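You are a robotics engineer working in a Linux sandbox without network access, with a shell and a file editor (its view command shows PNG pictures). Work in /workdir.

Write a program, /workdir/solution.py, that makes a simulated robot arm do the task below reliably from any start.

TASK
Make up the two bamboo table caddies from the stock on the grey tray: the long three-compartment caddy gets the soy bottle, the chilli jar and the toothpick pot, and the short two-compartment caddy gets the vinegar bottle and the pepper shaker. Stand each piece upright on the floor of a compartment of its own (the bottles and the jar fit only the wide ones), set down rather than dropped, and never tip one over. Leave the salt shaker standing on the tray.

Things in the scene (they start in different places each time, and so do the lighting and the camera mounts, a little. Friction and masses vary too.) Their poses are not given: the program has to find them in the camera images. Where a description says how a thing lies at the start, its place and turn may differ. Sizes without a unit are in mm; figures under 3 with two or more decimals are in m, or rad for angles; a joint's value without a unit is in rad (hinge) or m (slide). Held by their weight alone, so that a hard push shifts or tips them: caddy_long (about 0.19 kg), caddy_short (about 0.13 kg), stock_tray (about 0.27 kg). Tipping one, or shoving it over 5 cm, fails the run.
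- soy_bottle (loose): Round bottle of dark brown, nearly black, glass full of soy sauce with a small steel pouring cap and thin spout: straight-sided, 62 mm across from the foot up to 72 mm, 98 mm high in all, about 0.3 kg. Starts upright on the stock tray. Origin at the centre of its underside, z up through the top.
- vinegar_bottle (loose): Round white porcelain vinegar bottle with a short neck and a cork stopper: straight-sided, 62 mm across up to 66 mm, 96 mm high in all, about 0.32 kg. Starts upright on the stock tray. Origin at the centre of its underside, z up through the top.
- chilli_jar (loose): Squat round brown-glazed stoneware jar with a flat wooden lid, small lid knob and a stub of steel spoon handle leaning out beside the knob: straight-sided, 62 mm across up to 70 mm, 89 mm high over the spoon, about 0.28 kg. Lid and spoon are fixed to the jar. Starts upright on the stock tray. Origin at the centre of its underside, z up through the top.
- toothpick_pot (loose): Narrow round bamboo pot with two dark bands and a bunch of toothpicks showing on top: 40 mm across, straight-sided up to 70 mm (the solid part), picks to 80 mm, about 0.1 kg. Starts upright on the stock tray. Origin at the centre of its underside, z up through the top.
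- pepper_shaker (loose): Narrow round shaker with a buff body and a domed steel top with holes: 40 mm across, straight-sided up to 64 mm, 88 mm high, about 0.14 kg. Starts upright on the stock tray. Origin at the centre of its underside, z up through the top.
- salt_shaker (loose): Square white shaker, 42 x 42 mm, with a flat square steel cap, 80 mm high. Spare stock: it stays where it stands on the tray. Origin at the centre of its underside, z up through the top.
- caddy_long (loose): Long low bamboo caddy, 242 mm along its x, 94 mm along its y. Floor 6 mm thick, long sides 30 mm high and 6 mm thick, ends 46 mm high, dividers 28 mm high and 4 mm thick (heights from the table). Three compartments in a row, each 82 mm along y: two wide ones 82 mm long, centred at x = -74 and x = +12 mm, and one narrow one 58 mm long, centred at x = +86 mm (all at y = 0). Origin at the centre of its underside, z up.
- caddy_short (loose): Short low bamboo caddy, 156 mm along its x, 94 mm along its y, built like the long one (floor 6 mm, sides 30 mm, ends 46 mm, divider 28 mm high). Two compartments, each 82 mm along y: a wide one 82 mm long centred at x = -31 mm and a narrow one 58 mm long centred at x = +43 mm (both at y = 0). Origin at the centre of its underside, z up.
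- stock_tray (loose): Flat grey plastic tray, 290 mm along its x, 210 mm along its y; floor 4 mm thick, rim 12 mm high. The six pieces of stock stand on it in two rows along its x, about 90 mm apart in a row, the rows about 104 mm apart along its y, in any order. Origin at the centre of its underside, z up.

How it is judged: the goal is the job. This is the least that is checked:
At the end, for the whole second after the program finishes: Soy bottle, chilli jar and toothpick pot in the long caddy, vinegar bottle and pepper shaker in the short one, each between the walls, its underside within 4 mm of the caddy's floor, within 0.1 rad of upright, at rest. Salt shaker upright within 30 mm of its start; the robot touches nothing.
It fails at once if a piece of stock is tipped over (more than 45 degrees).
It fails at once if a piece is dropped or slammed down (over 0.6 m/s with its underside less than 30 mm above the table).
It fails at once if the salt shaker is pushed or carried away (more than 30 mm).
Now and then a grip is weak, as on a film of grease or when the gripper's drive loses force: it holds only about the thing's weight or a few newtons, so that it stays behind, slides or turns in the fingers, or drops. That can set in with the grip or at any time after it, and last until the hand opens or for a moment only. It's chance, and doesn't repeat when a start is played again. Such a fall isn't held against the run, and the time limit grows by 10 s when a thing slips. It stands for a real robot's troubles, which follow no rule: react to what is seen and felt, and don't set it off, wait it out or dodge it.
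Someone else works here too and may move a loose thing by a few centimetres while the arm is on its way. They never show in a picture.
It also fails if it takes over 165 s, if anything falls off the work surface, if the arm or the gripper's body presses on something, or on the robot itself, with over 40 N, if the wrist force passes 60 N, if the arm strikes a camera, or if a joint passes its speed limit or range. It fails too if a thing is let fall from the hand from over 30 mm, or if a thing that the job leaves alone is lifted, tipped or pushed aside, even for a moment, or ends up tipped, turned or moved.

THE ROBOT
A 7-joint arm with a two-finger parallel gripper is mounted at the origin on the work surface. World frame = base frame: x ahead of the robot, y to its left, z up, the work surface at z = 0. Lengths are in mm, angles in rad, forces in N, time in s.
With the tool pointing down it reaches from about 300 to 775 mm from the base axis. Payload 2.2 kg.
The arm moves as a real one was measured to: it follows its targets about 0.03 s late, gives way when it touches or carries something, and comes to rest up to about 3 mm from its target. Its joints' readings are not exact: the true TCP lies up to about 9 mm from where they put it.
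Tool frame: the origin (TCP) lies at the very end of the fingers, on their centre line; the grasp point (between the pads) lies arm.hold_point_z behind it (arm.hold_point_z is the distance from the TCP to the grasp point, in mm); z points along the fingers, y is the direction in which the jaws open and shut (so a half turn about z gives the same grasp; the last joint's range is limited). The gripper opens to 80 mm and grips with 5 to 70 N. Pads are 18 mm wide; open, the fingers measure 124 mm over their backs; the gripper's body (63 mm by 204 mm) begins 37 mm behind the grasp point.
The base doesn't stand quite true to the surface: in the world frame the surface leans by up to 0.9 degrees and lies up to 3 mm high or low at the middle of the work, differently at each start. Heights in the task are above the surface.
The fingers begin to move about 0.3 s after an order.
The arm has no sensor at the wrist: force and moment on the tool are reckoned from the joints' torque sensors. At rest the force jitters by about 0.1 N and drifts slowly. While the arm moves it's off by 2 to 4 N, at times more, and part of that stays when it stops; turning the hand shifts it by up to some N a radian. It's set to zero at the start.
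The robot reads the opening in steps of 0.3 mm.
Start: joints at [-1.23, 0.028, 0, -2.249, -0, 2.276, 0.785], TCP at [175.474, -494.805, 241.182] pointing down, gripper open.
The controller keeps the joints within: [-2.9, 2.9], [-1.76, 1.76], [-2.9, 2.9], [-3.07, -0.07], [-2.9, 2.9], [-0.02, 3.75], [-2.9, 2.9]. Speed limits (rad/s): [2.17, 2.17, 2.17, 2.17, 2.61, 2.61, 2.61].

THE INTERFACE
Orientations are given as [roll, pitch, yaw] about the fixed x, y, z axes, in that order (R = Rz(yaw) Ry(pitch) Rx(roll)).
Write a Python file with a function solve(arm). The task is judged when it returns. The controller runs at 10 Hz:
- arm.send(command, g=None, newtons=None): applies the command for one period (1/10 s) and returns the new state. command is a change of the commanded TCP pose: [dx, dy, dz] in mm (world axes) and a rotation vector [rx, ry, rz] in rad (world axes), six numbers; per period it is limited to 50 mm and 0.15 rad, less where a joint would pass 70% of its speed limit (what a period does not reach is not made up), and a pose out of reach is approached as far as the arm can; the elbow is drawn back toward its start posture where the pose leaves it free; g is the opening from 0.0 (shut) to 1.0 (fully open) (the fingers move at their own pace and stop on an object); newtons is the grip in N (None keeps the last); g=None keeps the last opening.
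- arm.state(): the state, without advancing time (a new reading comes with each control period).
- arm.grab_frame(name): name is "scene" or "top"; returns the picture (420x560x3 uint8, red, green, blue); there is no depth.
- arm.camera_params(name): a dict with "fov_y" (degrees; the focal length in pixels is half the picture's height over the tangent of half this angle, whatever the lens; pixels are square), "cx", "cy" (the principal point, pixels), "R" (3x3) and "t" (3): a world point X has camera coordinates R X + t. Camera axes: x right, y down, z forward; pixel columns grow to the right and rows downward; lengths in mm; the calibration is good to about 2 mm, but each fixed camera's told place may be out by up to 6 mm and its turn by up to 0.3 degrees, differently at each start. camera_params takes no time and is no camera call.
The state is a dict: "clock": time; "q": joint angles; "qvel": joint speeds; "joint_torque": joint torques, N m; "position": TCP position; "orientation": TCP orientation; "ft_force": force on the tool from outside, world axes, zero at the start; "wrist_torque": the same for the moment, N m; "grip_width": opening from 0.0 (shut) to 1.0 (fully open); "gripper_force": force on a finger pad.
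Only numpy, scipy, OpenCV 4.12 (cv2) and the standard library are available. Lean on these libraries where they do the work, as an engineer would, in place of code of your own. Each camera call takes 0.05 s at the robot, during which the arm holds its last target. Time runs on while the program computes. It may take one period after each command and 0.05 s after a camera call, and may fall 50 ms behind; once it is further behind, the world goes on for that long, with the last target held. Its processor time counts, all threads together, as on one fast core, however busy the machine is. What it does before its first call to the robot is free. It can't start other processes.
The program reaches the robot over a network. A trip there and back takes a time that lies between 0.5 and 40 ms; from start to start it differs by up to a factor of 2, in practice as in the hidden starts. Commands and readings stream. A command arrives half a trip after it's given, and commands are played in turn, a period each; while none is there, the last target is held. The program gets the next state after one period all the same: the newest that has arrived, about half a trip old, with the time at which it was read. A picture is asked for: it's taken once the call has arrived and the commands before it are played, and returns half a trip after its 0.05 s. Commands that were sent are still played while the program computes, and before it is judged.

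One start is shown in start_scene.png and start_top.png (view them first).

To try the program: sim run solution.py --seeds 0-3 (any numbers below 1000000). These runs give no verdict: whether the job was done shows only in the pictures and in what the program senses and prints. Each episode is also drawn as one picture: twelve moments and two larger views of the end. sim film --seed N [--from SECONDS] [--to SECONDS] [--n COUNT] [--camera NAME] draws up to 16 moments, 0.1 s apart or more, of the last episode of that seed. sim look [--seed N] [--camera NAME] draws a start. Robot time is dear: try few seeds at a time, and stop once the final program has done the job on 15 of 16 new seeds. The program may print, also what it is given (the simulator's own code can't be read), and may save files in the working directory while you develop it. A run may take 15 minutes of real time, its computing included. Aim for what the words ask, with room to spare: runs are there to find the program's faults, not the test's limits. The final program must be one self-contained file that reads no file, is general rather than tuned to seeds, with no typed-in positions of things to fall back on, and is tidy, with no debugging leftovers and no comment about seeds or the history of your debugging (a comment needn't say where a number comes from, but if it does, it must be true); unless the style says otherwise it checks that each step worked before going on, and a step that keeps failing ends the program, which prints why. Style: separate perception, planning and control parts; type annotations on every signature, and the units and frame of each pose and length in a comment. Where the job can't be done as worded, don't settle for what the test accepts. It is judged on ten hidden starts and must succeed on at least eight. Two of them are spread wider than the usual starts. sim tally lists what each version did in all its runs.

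```bash
cd /workdir; ls -la; sim --help; nproc; python3 -V
```

View /workdir/start_scene.png

View /workdir/start_top.png

```text
total 608
drwxr-xr-x  3 agent agent   4096 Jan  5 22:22 .
drwxr-xr-x 23 root  root    4096 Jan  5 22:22 ..
drwxr-xr-x  2 agent agent   4096 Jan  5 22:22 pics
-rw-r--r--  1 agent agent 328095 Jan  1  1970 start_scene.png
-rw-r--r--  1 agent agent 276151 Jan  1  1970 start_top.png
usage: sim [-h] {run,look,film,tally} ...

positional arguments:
  {run,look,film,tally}

options:
  -h, --help            show this help message and exit
4
Python 3.13.15
```

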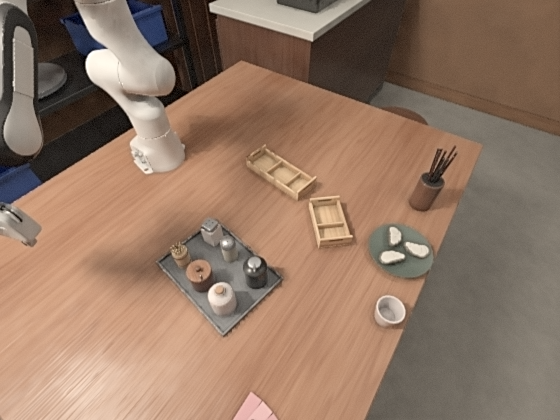

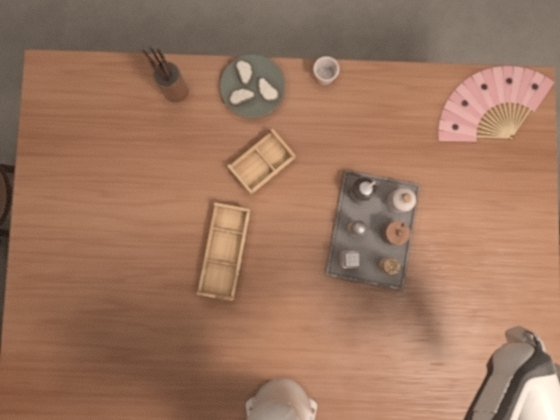

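```bash
cd /workdir; for c in run look film tally; do sim $c --help; done; ls pics; python3 -c "import scipy,cv2,numpy;print(scipy.__version__,numpy.__version__)"; pip list 2>/dev/null; sim look --seed 1
```

```text
usage: sim run [-h] [--seeds SEEDS] [--film] program

positional arguments:
  program

options:
  -h, --help     show this help message and exit
  --seeds SEEDS
  --film
usage: sim look [-h] [--seed SEED] [--camera CAMERA]

options:
  -h, --help       show this help message and exit
  --seed SEED
  --camera CAMERA
usage: sim film [-h] [--seed SEED] [--from START] [--to STOP] [--n N]
                [--camera CAMERA]

options:
  -h, --help       show this help message and exit
  --seed SEED
  --from START
  --to STOP
  --n N
  --camera CAMERA
usage: sim tally [-h] [program]

positional arguments:
  program

options:
  -h, --help  show this help message and exit
1.16.1 2.3.5
picture: /workdir/pics/look_1.png
```

View /workdir/pics/look_1.png

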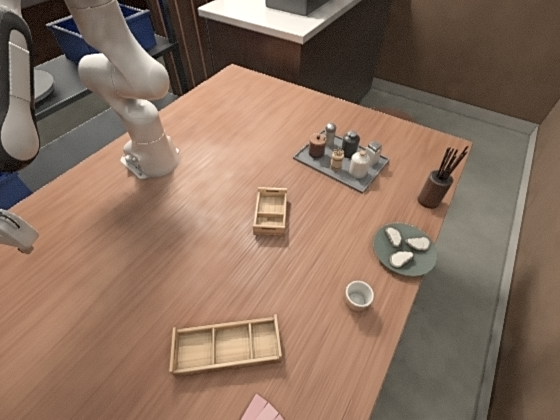

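```bash
cd /workdir; mkdir -p data dev; cat > dev/capture.py <<'E'
import numpy as np, pickle, os, time
def solve(arm):
    d={}
    for c in ("scene","top"):
        d[c]=[arm.grab_frame(c) for _ in range(3)]; d[c+"_p"]=arm.camera_params(c)
    d["state"]=arm.state()
    print(d["scene_p"],d["top_p"],d["state"],arm.hold_point_z,[a for a in dir(arm) if a[0]!='_'])
    name="data/cap_%07d.pkl"%int(abs(d["top_p"]["t"][0])*1e4%1e7)
    pickle.dump(d,open(name,"wb")); print(name)
E
time sim run dev/capture.py --seeds 0-3; ls data pics
```

```text
seed 0: ran (1.84 s)
  peaks (forces smoothed over 0.04 s; joint_speed as a share of its limit): {'wrist_N': 0.05, 'joint_speed': 0.0}
  printed:
    {'fov_y': 67.88158559570337, 'cx': 280.40031884941436, 'cy': 209.78493286955594, 'R': array([[ 0.83697256,  0.54722602,  0.004541  ],
           [ 0.43768005, -0.66439672, -0.60581613],
           [-0.32850132,  0.50903898, -0.79559173]]), 't': array([-435.34304751, -187.51728252, 1160.81592434])} {'fov_y': 51.177871312420606, 'cx': 277.2484860863403, 'cy': 208.36346853536756, 'R': array([[-0.00734296, -0.99995319, -0.00630104],
           [-0.99454724,  0.00795849, -0.10398296],
           [ 0.10402823,  0.00550314, -0.99455912]]), 't': array([  10.06949279,  521.039609  , 1127.04994262])} {'clock': 0.525, 'q': array([-1.23010054e+00,  2.76562553e-02,  9.91610284e-05, -2.25036121e+00,
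            3.97751671e-05,  2.27613189e+00,  7.85417696e-01]), 'qvel': array([ 0.0002515 , -0.00039408, -0.00065969, -0.00120383, -0.0011661 ,
           -0.00251524,  0.00049764]), 'joint_torque': array([-3.59485195e-02, -2.96922088e+01, -2.08397174e-03,  2.17194880e+01,
            4.86785605e-01,  2.55337640e+00,  7.82384855e-02]), 'position': array([ 175.24478421, -494.14638903,  240.45235083]), 'orientation': array([-3.14155971e+00,  1.88557075e-03, -1.23004789e+00]), 'ft_force': array([-0.03013316, -0.05803181, -0.05772015]), 'wrist_torque': array([-0.01279214,  0.00121062,  0.00141758]), 'gripper_force': 0.0, 'grip_width': 1.0002484472049689} 8.8 ['Unreachable', 'camera_params', 'grab_frame', 'hold_point_z', 'send', 'state']
    data/cap_0100694.pkl
seed 1: ran (1.84 s)
  peaks (forces smoothed over 0.04 s; joint_speed as a share of its limit): {'wrist_N': 0.04, 'joint_speed': 0.0}
  printed:
    {'fov_y': 67.88158559570337, 'cx': 280.40031884941436, 'cy': 209.78493286955594, 'R': array([[ 0.84618276,  0.53287275, -0.00462243],
           [ 0.40728677, -0.65230181, -0.63923379],
           [-0.34364548,  0.53902596, -0.76899857]]), 't': array([-445.41458889, -169.48127489, 1146.57843335])} {'fov_y': 51.177871312420606, 'cx': 277.2484860863403, 'cy': 208.36346853536756, 'R': array([[-2.01027671e-02, -9.99796079e-01, -1.91795700e-03],
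           [-9.94650738e-01,  2.01936432e-02, -1.01302157e-01],
           [ 1.01320230e-01, -1.28756332e-04, -9.94853856e-01]]), 't': array([  31.3762365 ,  516.55862666, 1148.52494168])} {'clock': 0.525, 'q': array([-1.23009803e+00,  2.76569681e-02,  9.80486223e-05, -2.25036205e+00,
            3.81424691e-05,  2.27613639e+00,  7.85414850e-01]), 'qvel': array([-0.00017293,  0.00053004, -0.00044273, -0.00028836,  0.00100415,
           -0.00016865, -0.00087916]), 'joint_torque': array([  0.35701583, -29.79279793,   0.38371688,  21.69988927,
             0.46527937,   2.57086534,   0.09377287]), 'position': array([ 175.245498  , -494.14674979,  240.45200686]), 'orientation': array([-3.14156098e+00,  1.88262979e-03, -1.23004258e+00]), 'ft_force': array([0.05609079, 0.01036819, 0.01379555]), 'wrist_torque': array([ 0.0060563 , -0.02504459,  0.00683358]), 'gripper_force': 0.0, 'grip_width': 1.0002484472049689} 8.8 ['Unreachable', 'camera_params', 'grab_frame', 'hold_point_z', 'send', 'state']
    data/cap_0313762.pkl
seed 2: ran (1.77 s)
  peaks (forces smoothed over 0.04 s; joint_speed as a share of its limit): {'wrist_N': 0.05, 'joint_speed': 0.0}
  printed:
    {'fov_y': 67.88158559570337, 'cx': 280.40031884941436, 'cy': 209.78493286955594, 'R': array([[ 0.83355873,  0.5523937 , -0.00640707],
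           [ 0.4377552 , -0.66755559, -0.60227893],
           [-0.33697216,  0.49923013, -0.79826   ]]), 't': array([-438.00650012, -206.82441718, 1154.73857329])} {'fov_y': 51.177871312420606, 'cx': 277.2484860863403, 'cy': 208.36346853536756, 'R': array([[ 0.01449596, -0.99976679,  0.01600699],
           [-0.99362627, -0.01619301, -0.11155549],
           [ 0.11178868, -0.01428787, -0.99362928]]), 't': array([-2.73037933e-01,  5.23048191e+02,  1.14711405e+03])} {'clock': 0.4667, 'q': array([-1.23009770e+00,  2.76518523e-02,  9.95590715e-05, -2.25036470e+00,
            3.28883913e-05,  2.27613561e+00,  7.85415399e-01]), 'qvel': array([ 3.49797747e-04,  1.13635060e-03, -4.27704414e-05, -1.75205906e-03,
            1.30284584e-04, -6.19671330e-05, -4.67522694e-04]), 'joint_torque': array([ -0.18079298, -29.67471186,  -0.1354384 ,  21.74660277,
             0.47804623,   2.57947045,   0.09197052]), 'position': array([ 175.24560429, -494.14588996,  240.4534712 ]), 'orientation': array([-3.14156493e+00,  1.88094331e-03, -1.23003789e+00]), 'ft_force': array([ 0.07058402, -0.07578803, -0.00800286]), 'wrist_torque': array([0.00364992, 0.02168059, 0.01366243]), 'gripper_force': 0.0, 'grip_width': 1.0002484472049689} 8.8 ['Unreachable', 'camera_params', 'grab_frame', 'hold_point_z', 'send', 'state']
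    data/cap_0002730.pkl
seed 3: ran (1.79 s)
  peaks (forces smoothed over 0.04 s; joint_speed as a share of its limit): {'wrist_N': 0.05, 'joint_speed': 0.0}
  printed:
    {'fov_y': 67.88158559570337, 'cx': 280.40031884941436, 'cy': 209.78493286955594, 'R': array([[ 0.83242221,  0.55402738,  0.01126624],
           [ 0.44919481, -0.66272759, -0.59917958],
           [-0.32449544,  0.50383112, -0.80053539]]), 't': array([-435.69882439, -215.089263  , 1155.2341452 ])} {'fov_y': 51.177871312420606, 'cx': 277.2484860863403, 'cy': 208.36346853536756, 'R': array([[ 0.02351434, -0.99964881, -0.01221985],
           [-0.99531847, -0.02226279, -0.09405058],
           [ 0.0937455 ,  0.01437418, -0.99549242]]), 't': array([  20.52986588,  500.8206078 , 1153.64355462])} {'clock': 0.475, 'q': array([-1.23011084e+00,  2.76597295e-02,  1.03060884e-04, -2.25036075e+00,
            4.05206937e-05,  2.27613652e+00,  7.85412642e-01]), 'qvel': array([-0.00031883, -0.00080351,  0.00026255,  0.0001518 ,  0.00051233,
           -0.0011905 ,  0.00029104]), 'joint_torque': array([ -0.4210157 , -29.86756429,  -0.37494539,  21.64228744,
             0.48080778,   2.55807338,   0.08719687]), 'position': array([ 175.24200108, -494.1483119 ,  240.45113509]), 'orientation': array([-3.14155903e+00,  1.88395169e-03, -1.23004972e+00]), 'ft_force': array([ 0.07822742, -0.12537914,  0.04902277]), 'wrist_torque': array([-0.01658139, -0.00937255, -0.01165436]), 'gripper_force': 0.0, 'grip_width': 1.0002484472049689} 8.8 ['Unreachable', 'camera_params', 'grab_frame', 'hold_point_z', 'send', 'state']
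    data/cap_0205298.pkl
4 run
data:
cap_0002730.pkl
cap_0100694.pkl
cap_0205298.pkl
cap_0313762.pkl

pics:
look_1.png

real	0m3.902s
user	0m0.022s
sys	0m0.007s
```

```bash
cd /workdir; mv data/cap_0100694.pkl data/s0.pkl; mv data/cap_0313762.pkl data/s1.pkl; mv data/cap_0002730.pkl data/s2.pkl; mv data/cap_0205298.pkl data/s3.pkl
for s in $(seq 4 19); do sim run dev/capture.py --seeds $s >/dev/null; mv data/cap_*.pkl data/s$s.pkl; done
cat > dev/mont.py <<'E'
import pickle,cv2,numpy as np
for c in("top","scene"):
  for k in range(2):
    ims=[pickle.load(open(f"data/s{s}.pkl","rb"))[c][0] for s in range(1+k*9,10+k*9)]
    cv2.imwrite(f"pics/m_{c}{k}.png",np.vstack([np.hstack(ims[i*3:i*3+3]) for i in range(3)])[...,::-1])
d=pickle.load(open("data/s0.pkl","rb"))
for c in("top","scene"): print((d[c][0].astype(float)-d[c][1]).std())
E
python3 dev/mont.py; ls pics
```

View /workdir/pics/m_top0.png

View /workdir/pics/m_scene0.png

View /workdir/pics/m_top1.png

```text
1.844738334353905
3.0540503827269823
look_1.png
m_scene0.png
m_scene1.png
m_top0.png
m_top1.png
```

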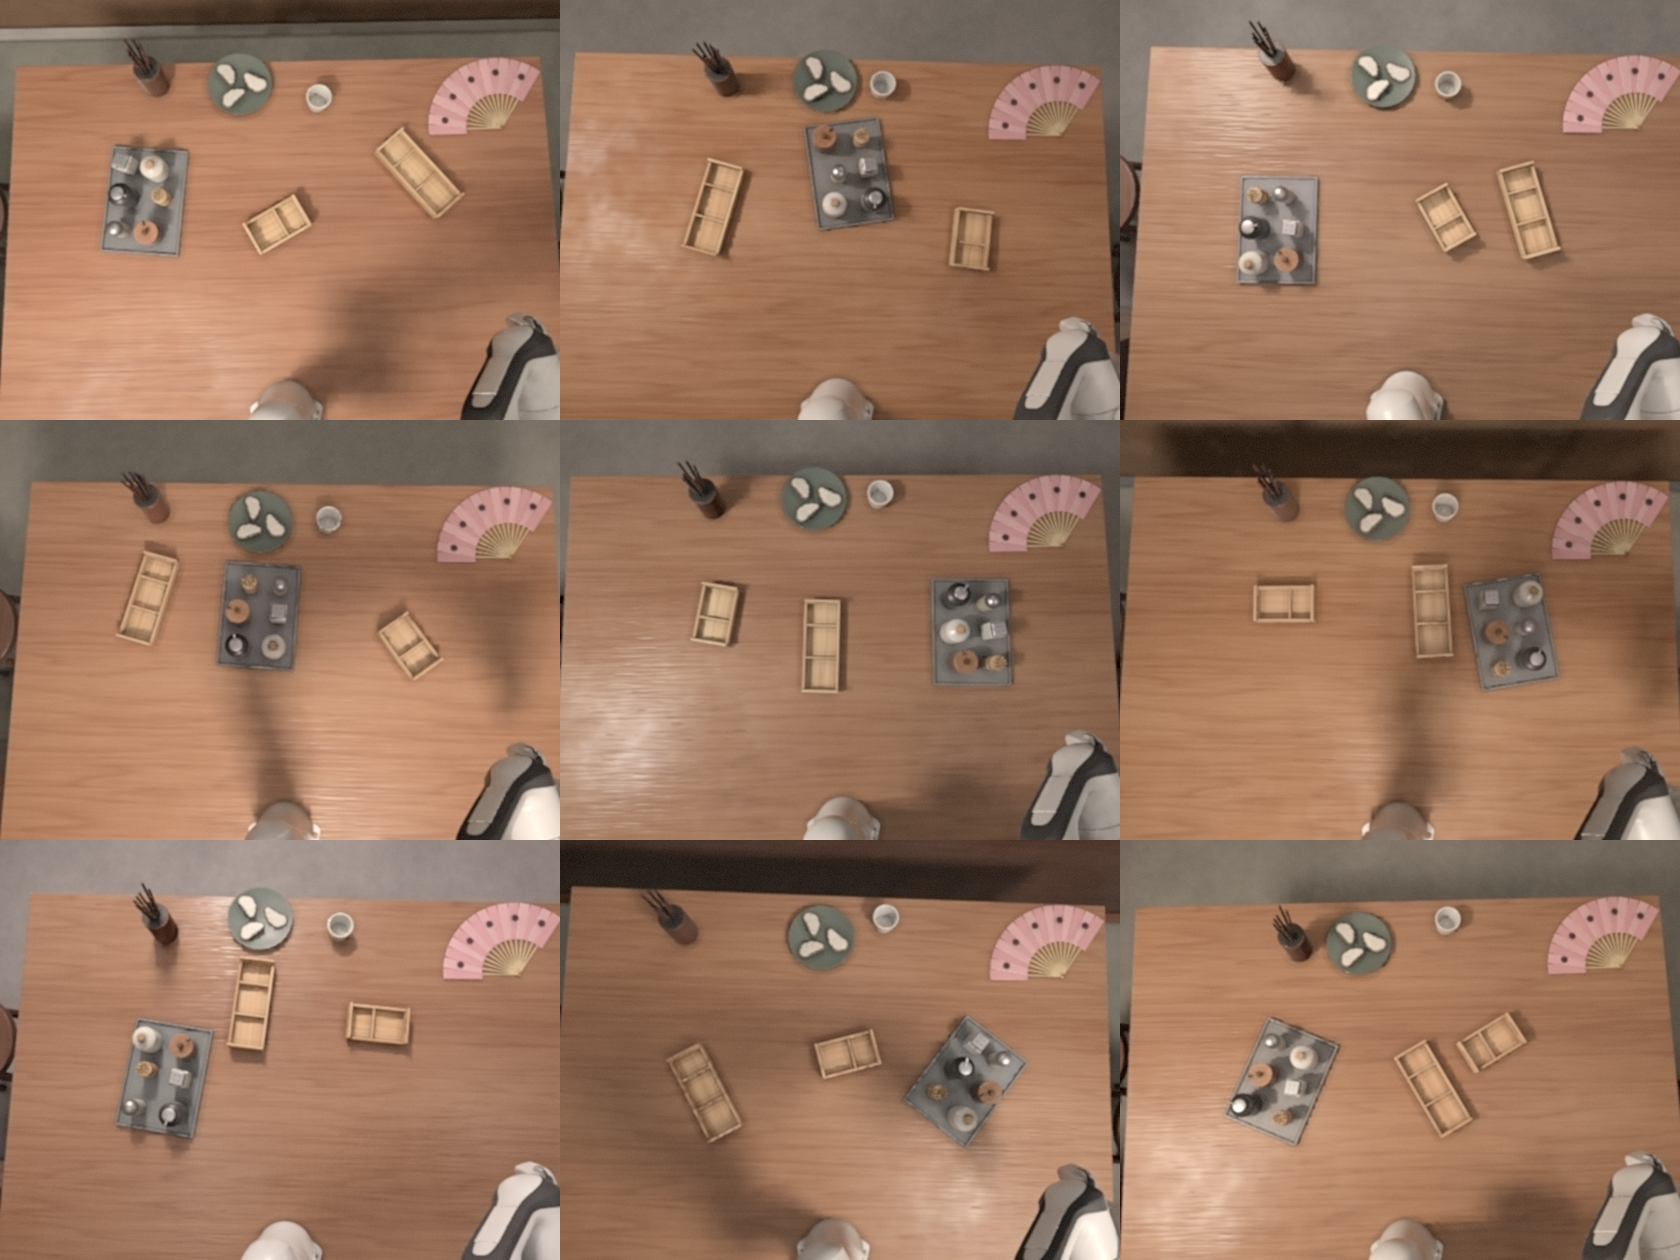

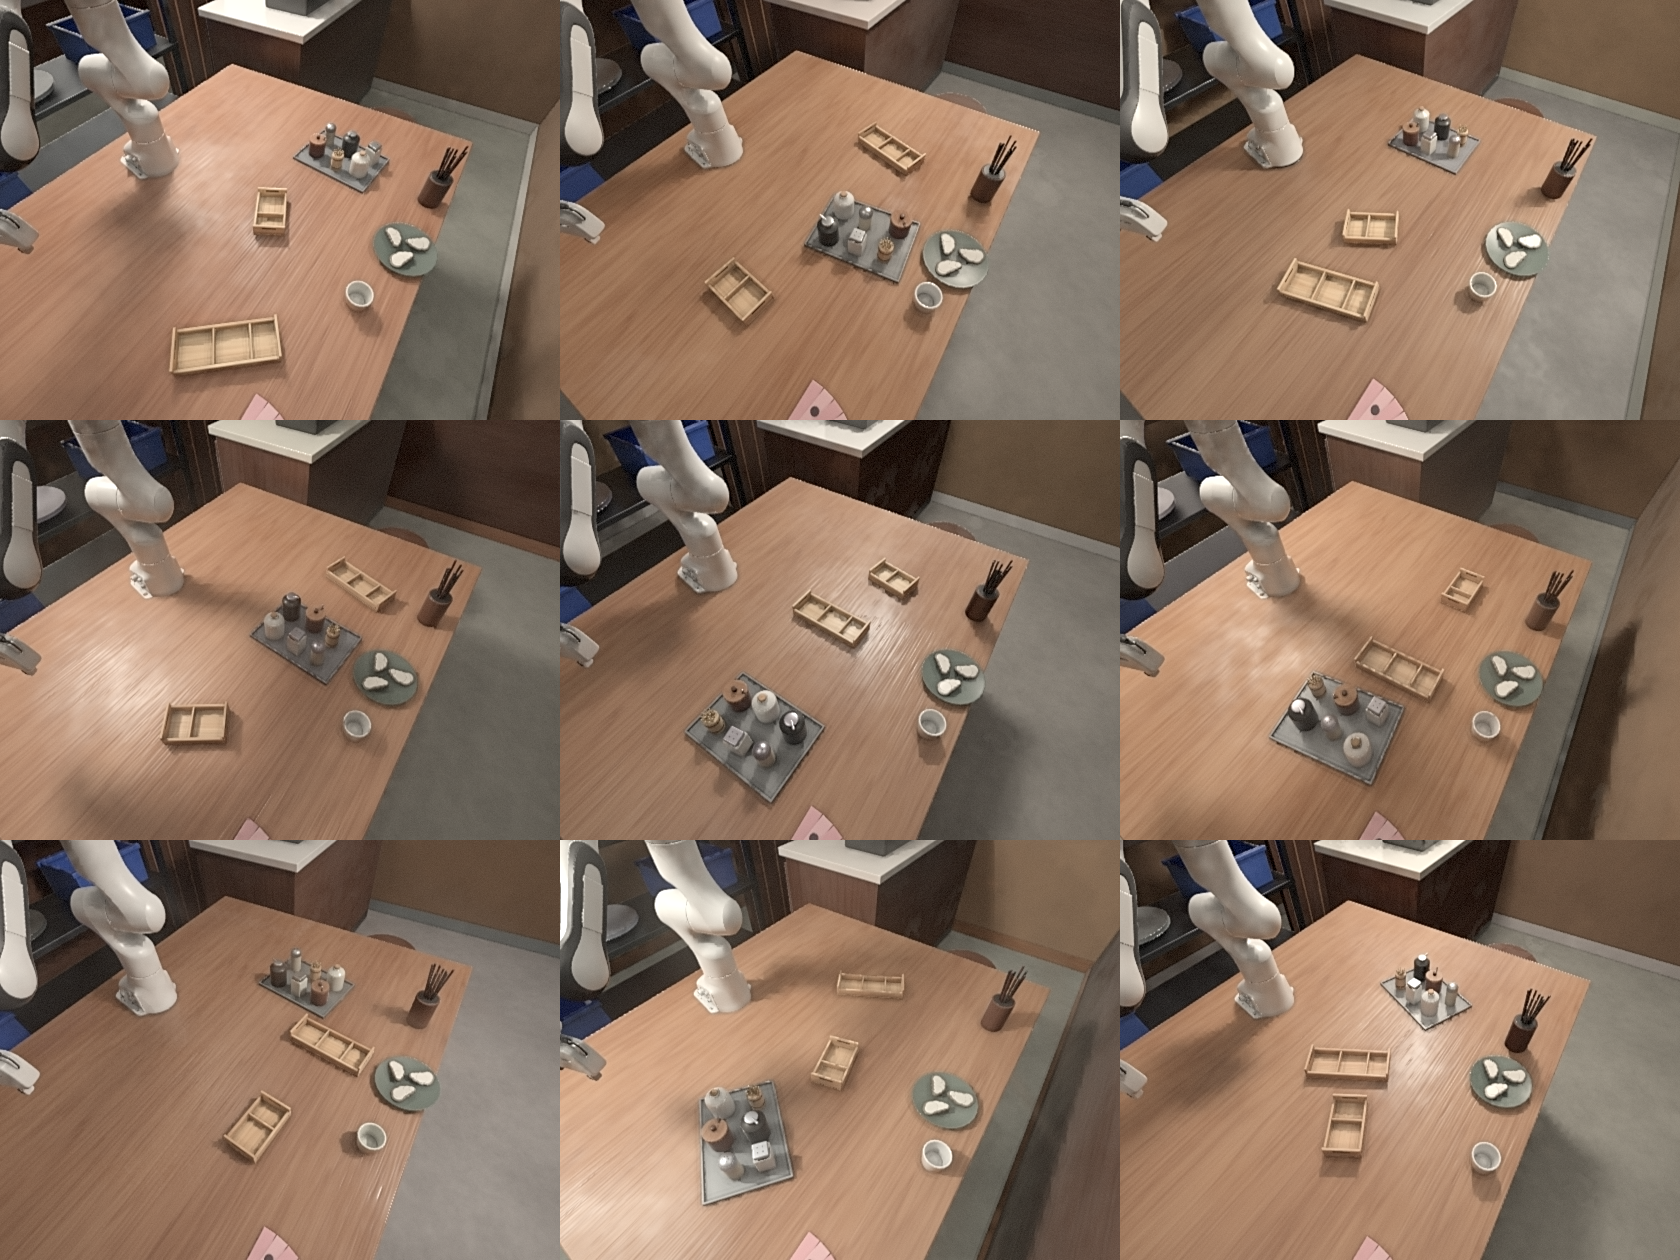

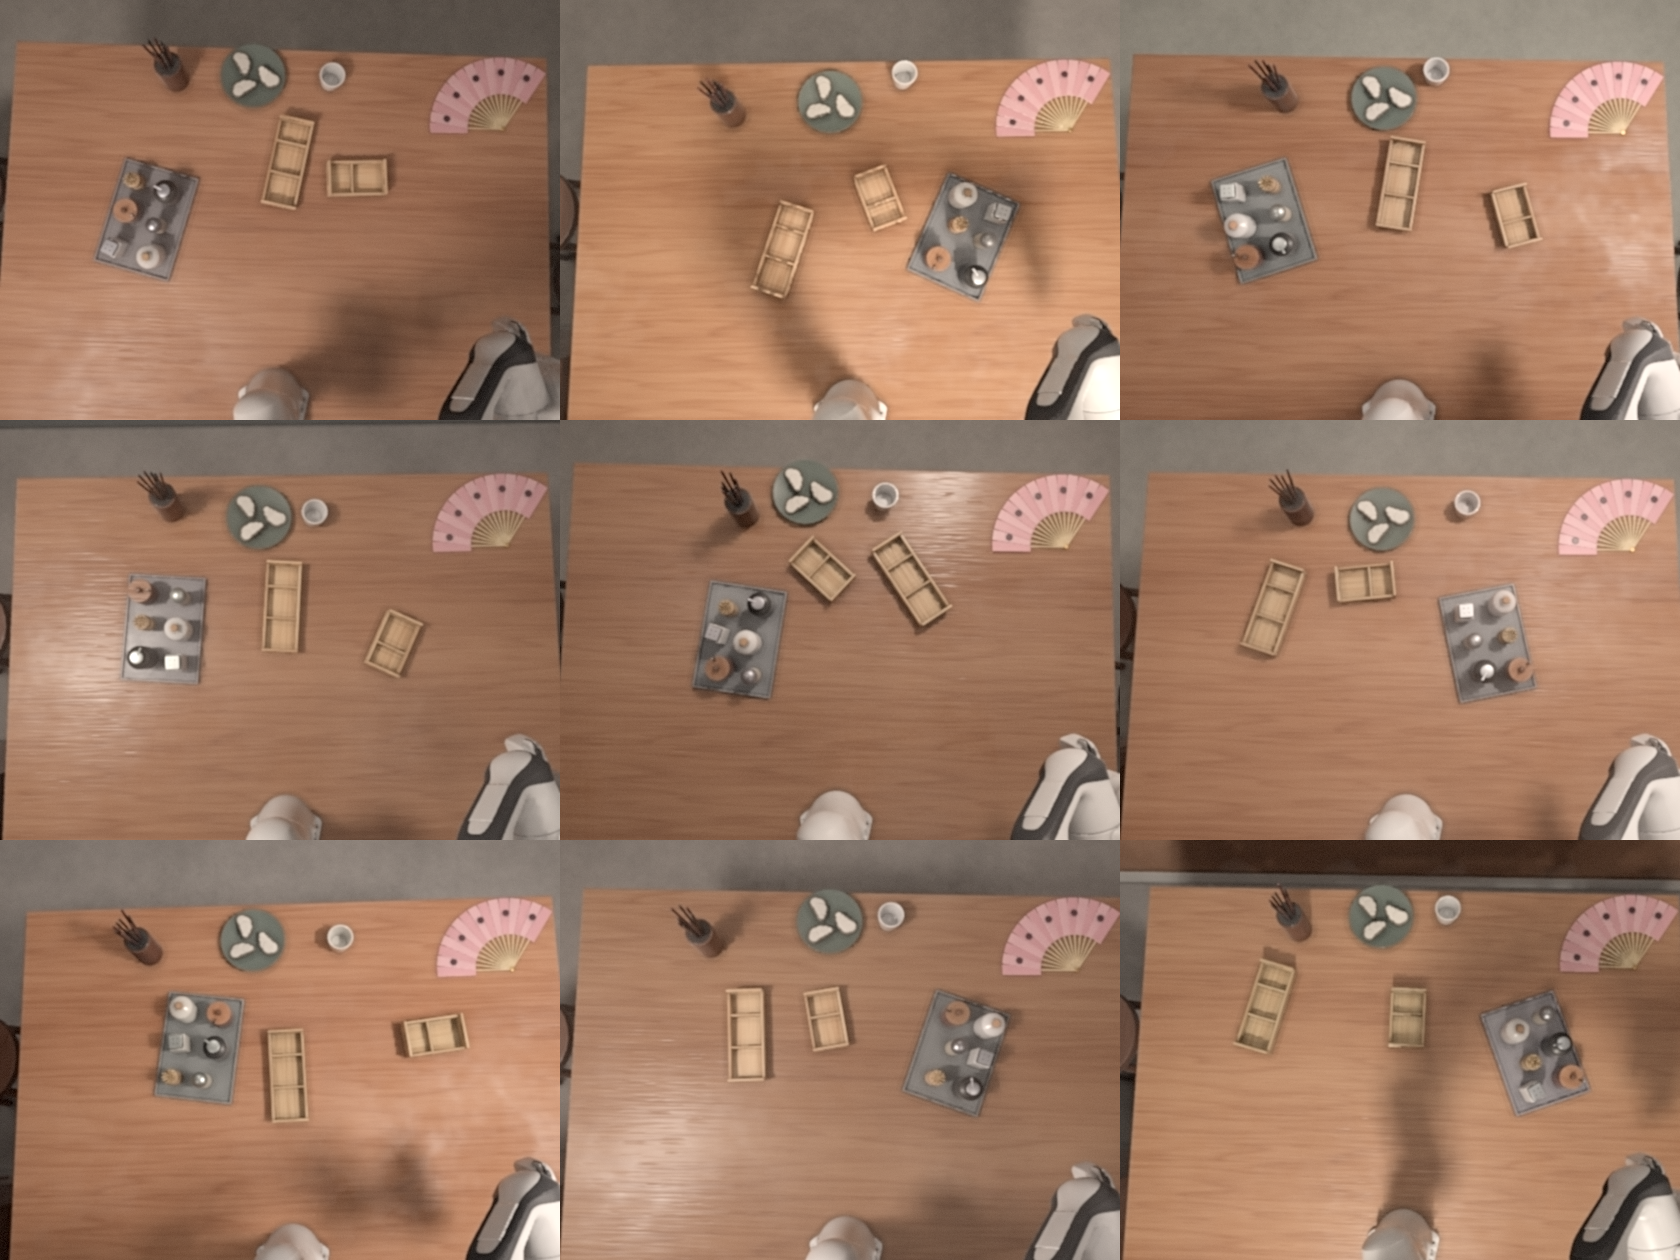

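```bash
cd /workdir; cat > dev/zoom.py <<'E'
import pickle,cv2,numpy as np
def L(s,c):
    d=pickle.load(open(f"data/s{s}.pkl","rb")); return np.mean(d[c],0).astype(np.uint8)
def Z(s,c,x,y,r=70): return cv2.resize(L(s,c)[y-r:y+r,x-r:x+r],None,fx=4,fy=4,interpolation=cv2.INTER_CUBIC)
rows=[[Z(0,"top",375,230),Z(8,"top",405,240),Z(9,"top",165,240)],[Z(0,"scene",220,270),Z(8,"scene",185,300),Z(9,"scene",305,150)],[Z(0,"top",240,215),Z(5,"scene",195,315),Z(1,"scene",228,340)]]
cv2.imwrite("pics/z.png",np.vstack([np.hstack(r) for r in rows])[...,::-1])
for s in range(20):
    d=pickle.load(open(f"data/s{s}.pkl","rb"))
    print([(-d[c+"_p"]["R"].T@d[c+"_p"]["t"]).round() for c in ("top","scene")],d["top_p"]["fov_y"])
E
python3 dev/zoom.py
```

View /workdir/pics/z.png

```text
[array([ 401.,   -0., 1175.]), array([ 828., -477.,  812.])] 51.177871312420606
[array([ 398.,   21., 1195.]), array([ 840., -491.,  771.])] 51.177871312420606
[array([ 391.,   25., 1198.]), array([ 845., -473.,  794.])] 51.177871312420606
[array([ 390.,   15., 1196.]), array([ 834., -483.,  801.])] 51.177871312420606
[array([ 395.,   10., 1201.]), array([ 851., -453.,  801.])] 51.177871312420606
[array([ 393.,   17., 1184.]), array([ 834., -493.,  792.])] 51.177871312420606
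[array([ 433.,    3., 1190.]), array([ 838., -478.,  804.])] 51.177871312420606
[array([ 372.,   -4., 1178.]), array([ 816., -497.,  772.])] 51.177871312420606
[array([ 421.,   30., 1190.]), array([ 865., -470.,  773.])] 51.177871312420606
[array([ 406.,   26., 1199.]), array([ 843., -459.,  785.])] 51.177871312420606
[array([ 432.,    4., 1206.]), array([ 839., -470.,  793.])] 51.177871312420606
[array([ 383.,   18., 1201.]), array([ 818., -450.,  800.])] 51.177871312420606
[array([ 391.,   35., 1187.]), array([ 826., -459.,  817.])] 51.177871312420606
[array([ 428.,   12., 1201.]), array([ 859., -473.,  798.])] 51.177871312420606
[array([ 406.,   26., 1190.]), array([ 841., -476.,  798.])] 51.177871312420606
[array([ 387.,   10., 1196.]), array([ 827., -504.,  777.])] 51.177871312420606
[array([ 397.,    5., 1199.]), array([ 854., -469.,  791.])] 51.177871312420606
[array([ 417.,   18., 1185.]), array([ 838., -495.,  795.])] 51.177871312420606
[array([ 389.,   -0., 1197.]), array([ 830., -469.,  784.])] 51.177871312420606
[array([ 407.,    3., 1192.]), array([ 850., -482.,  788.])] 51.177871312420606
```

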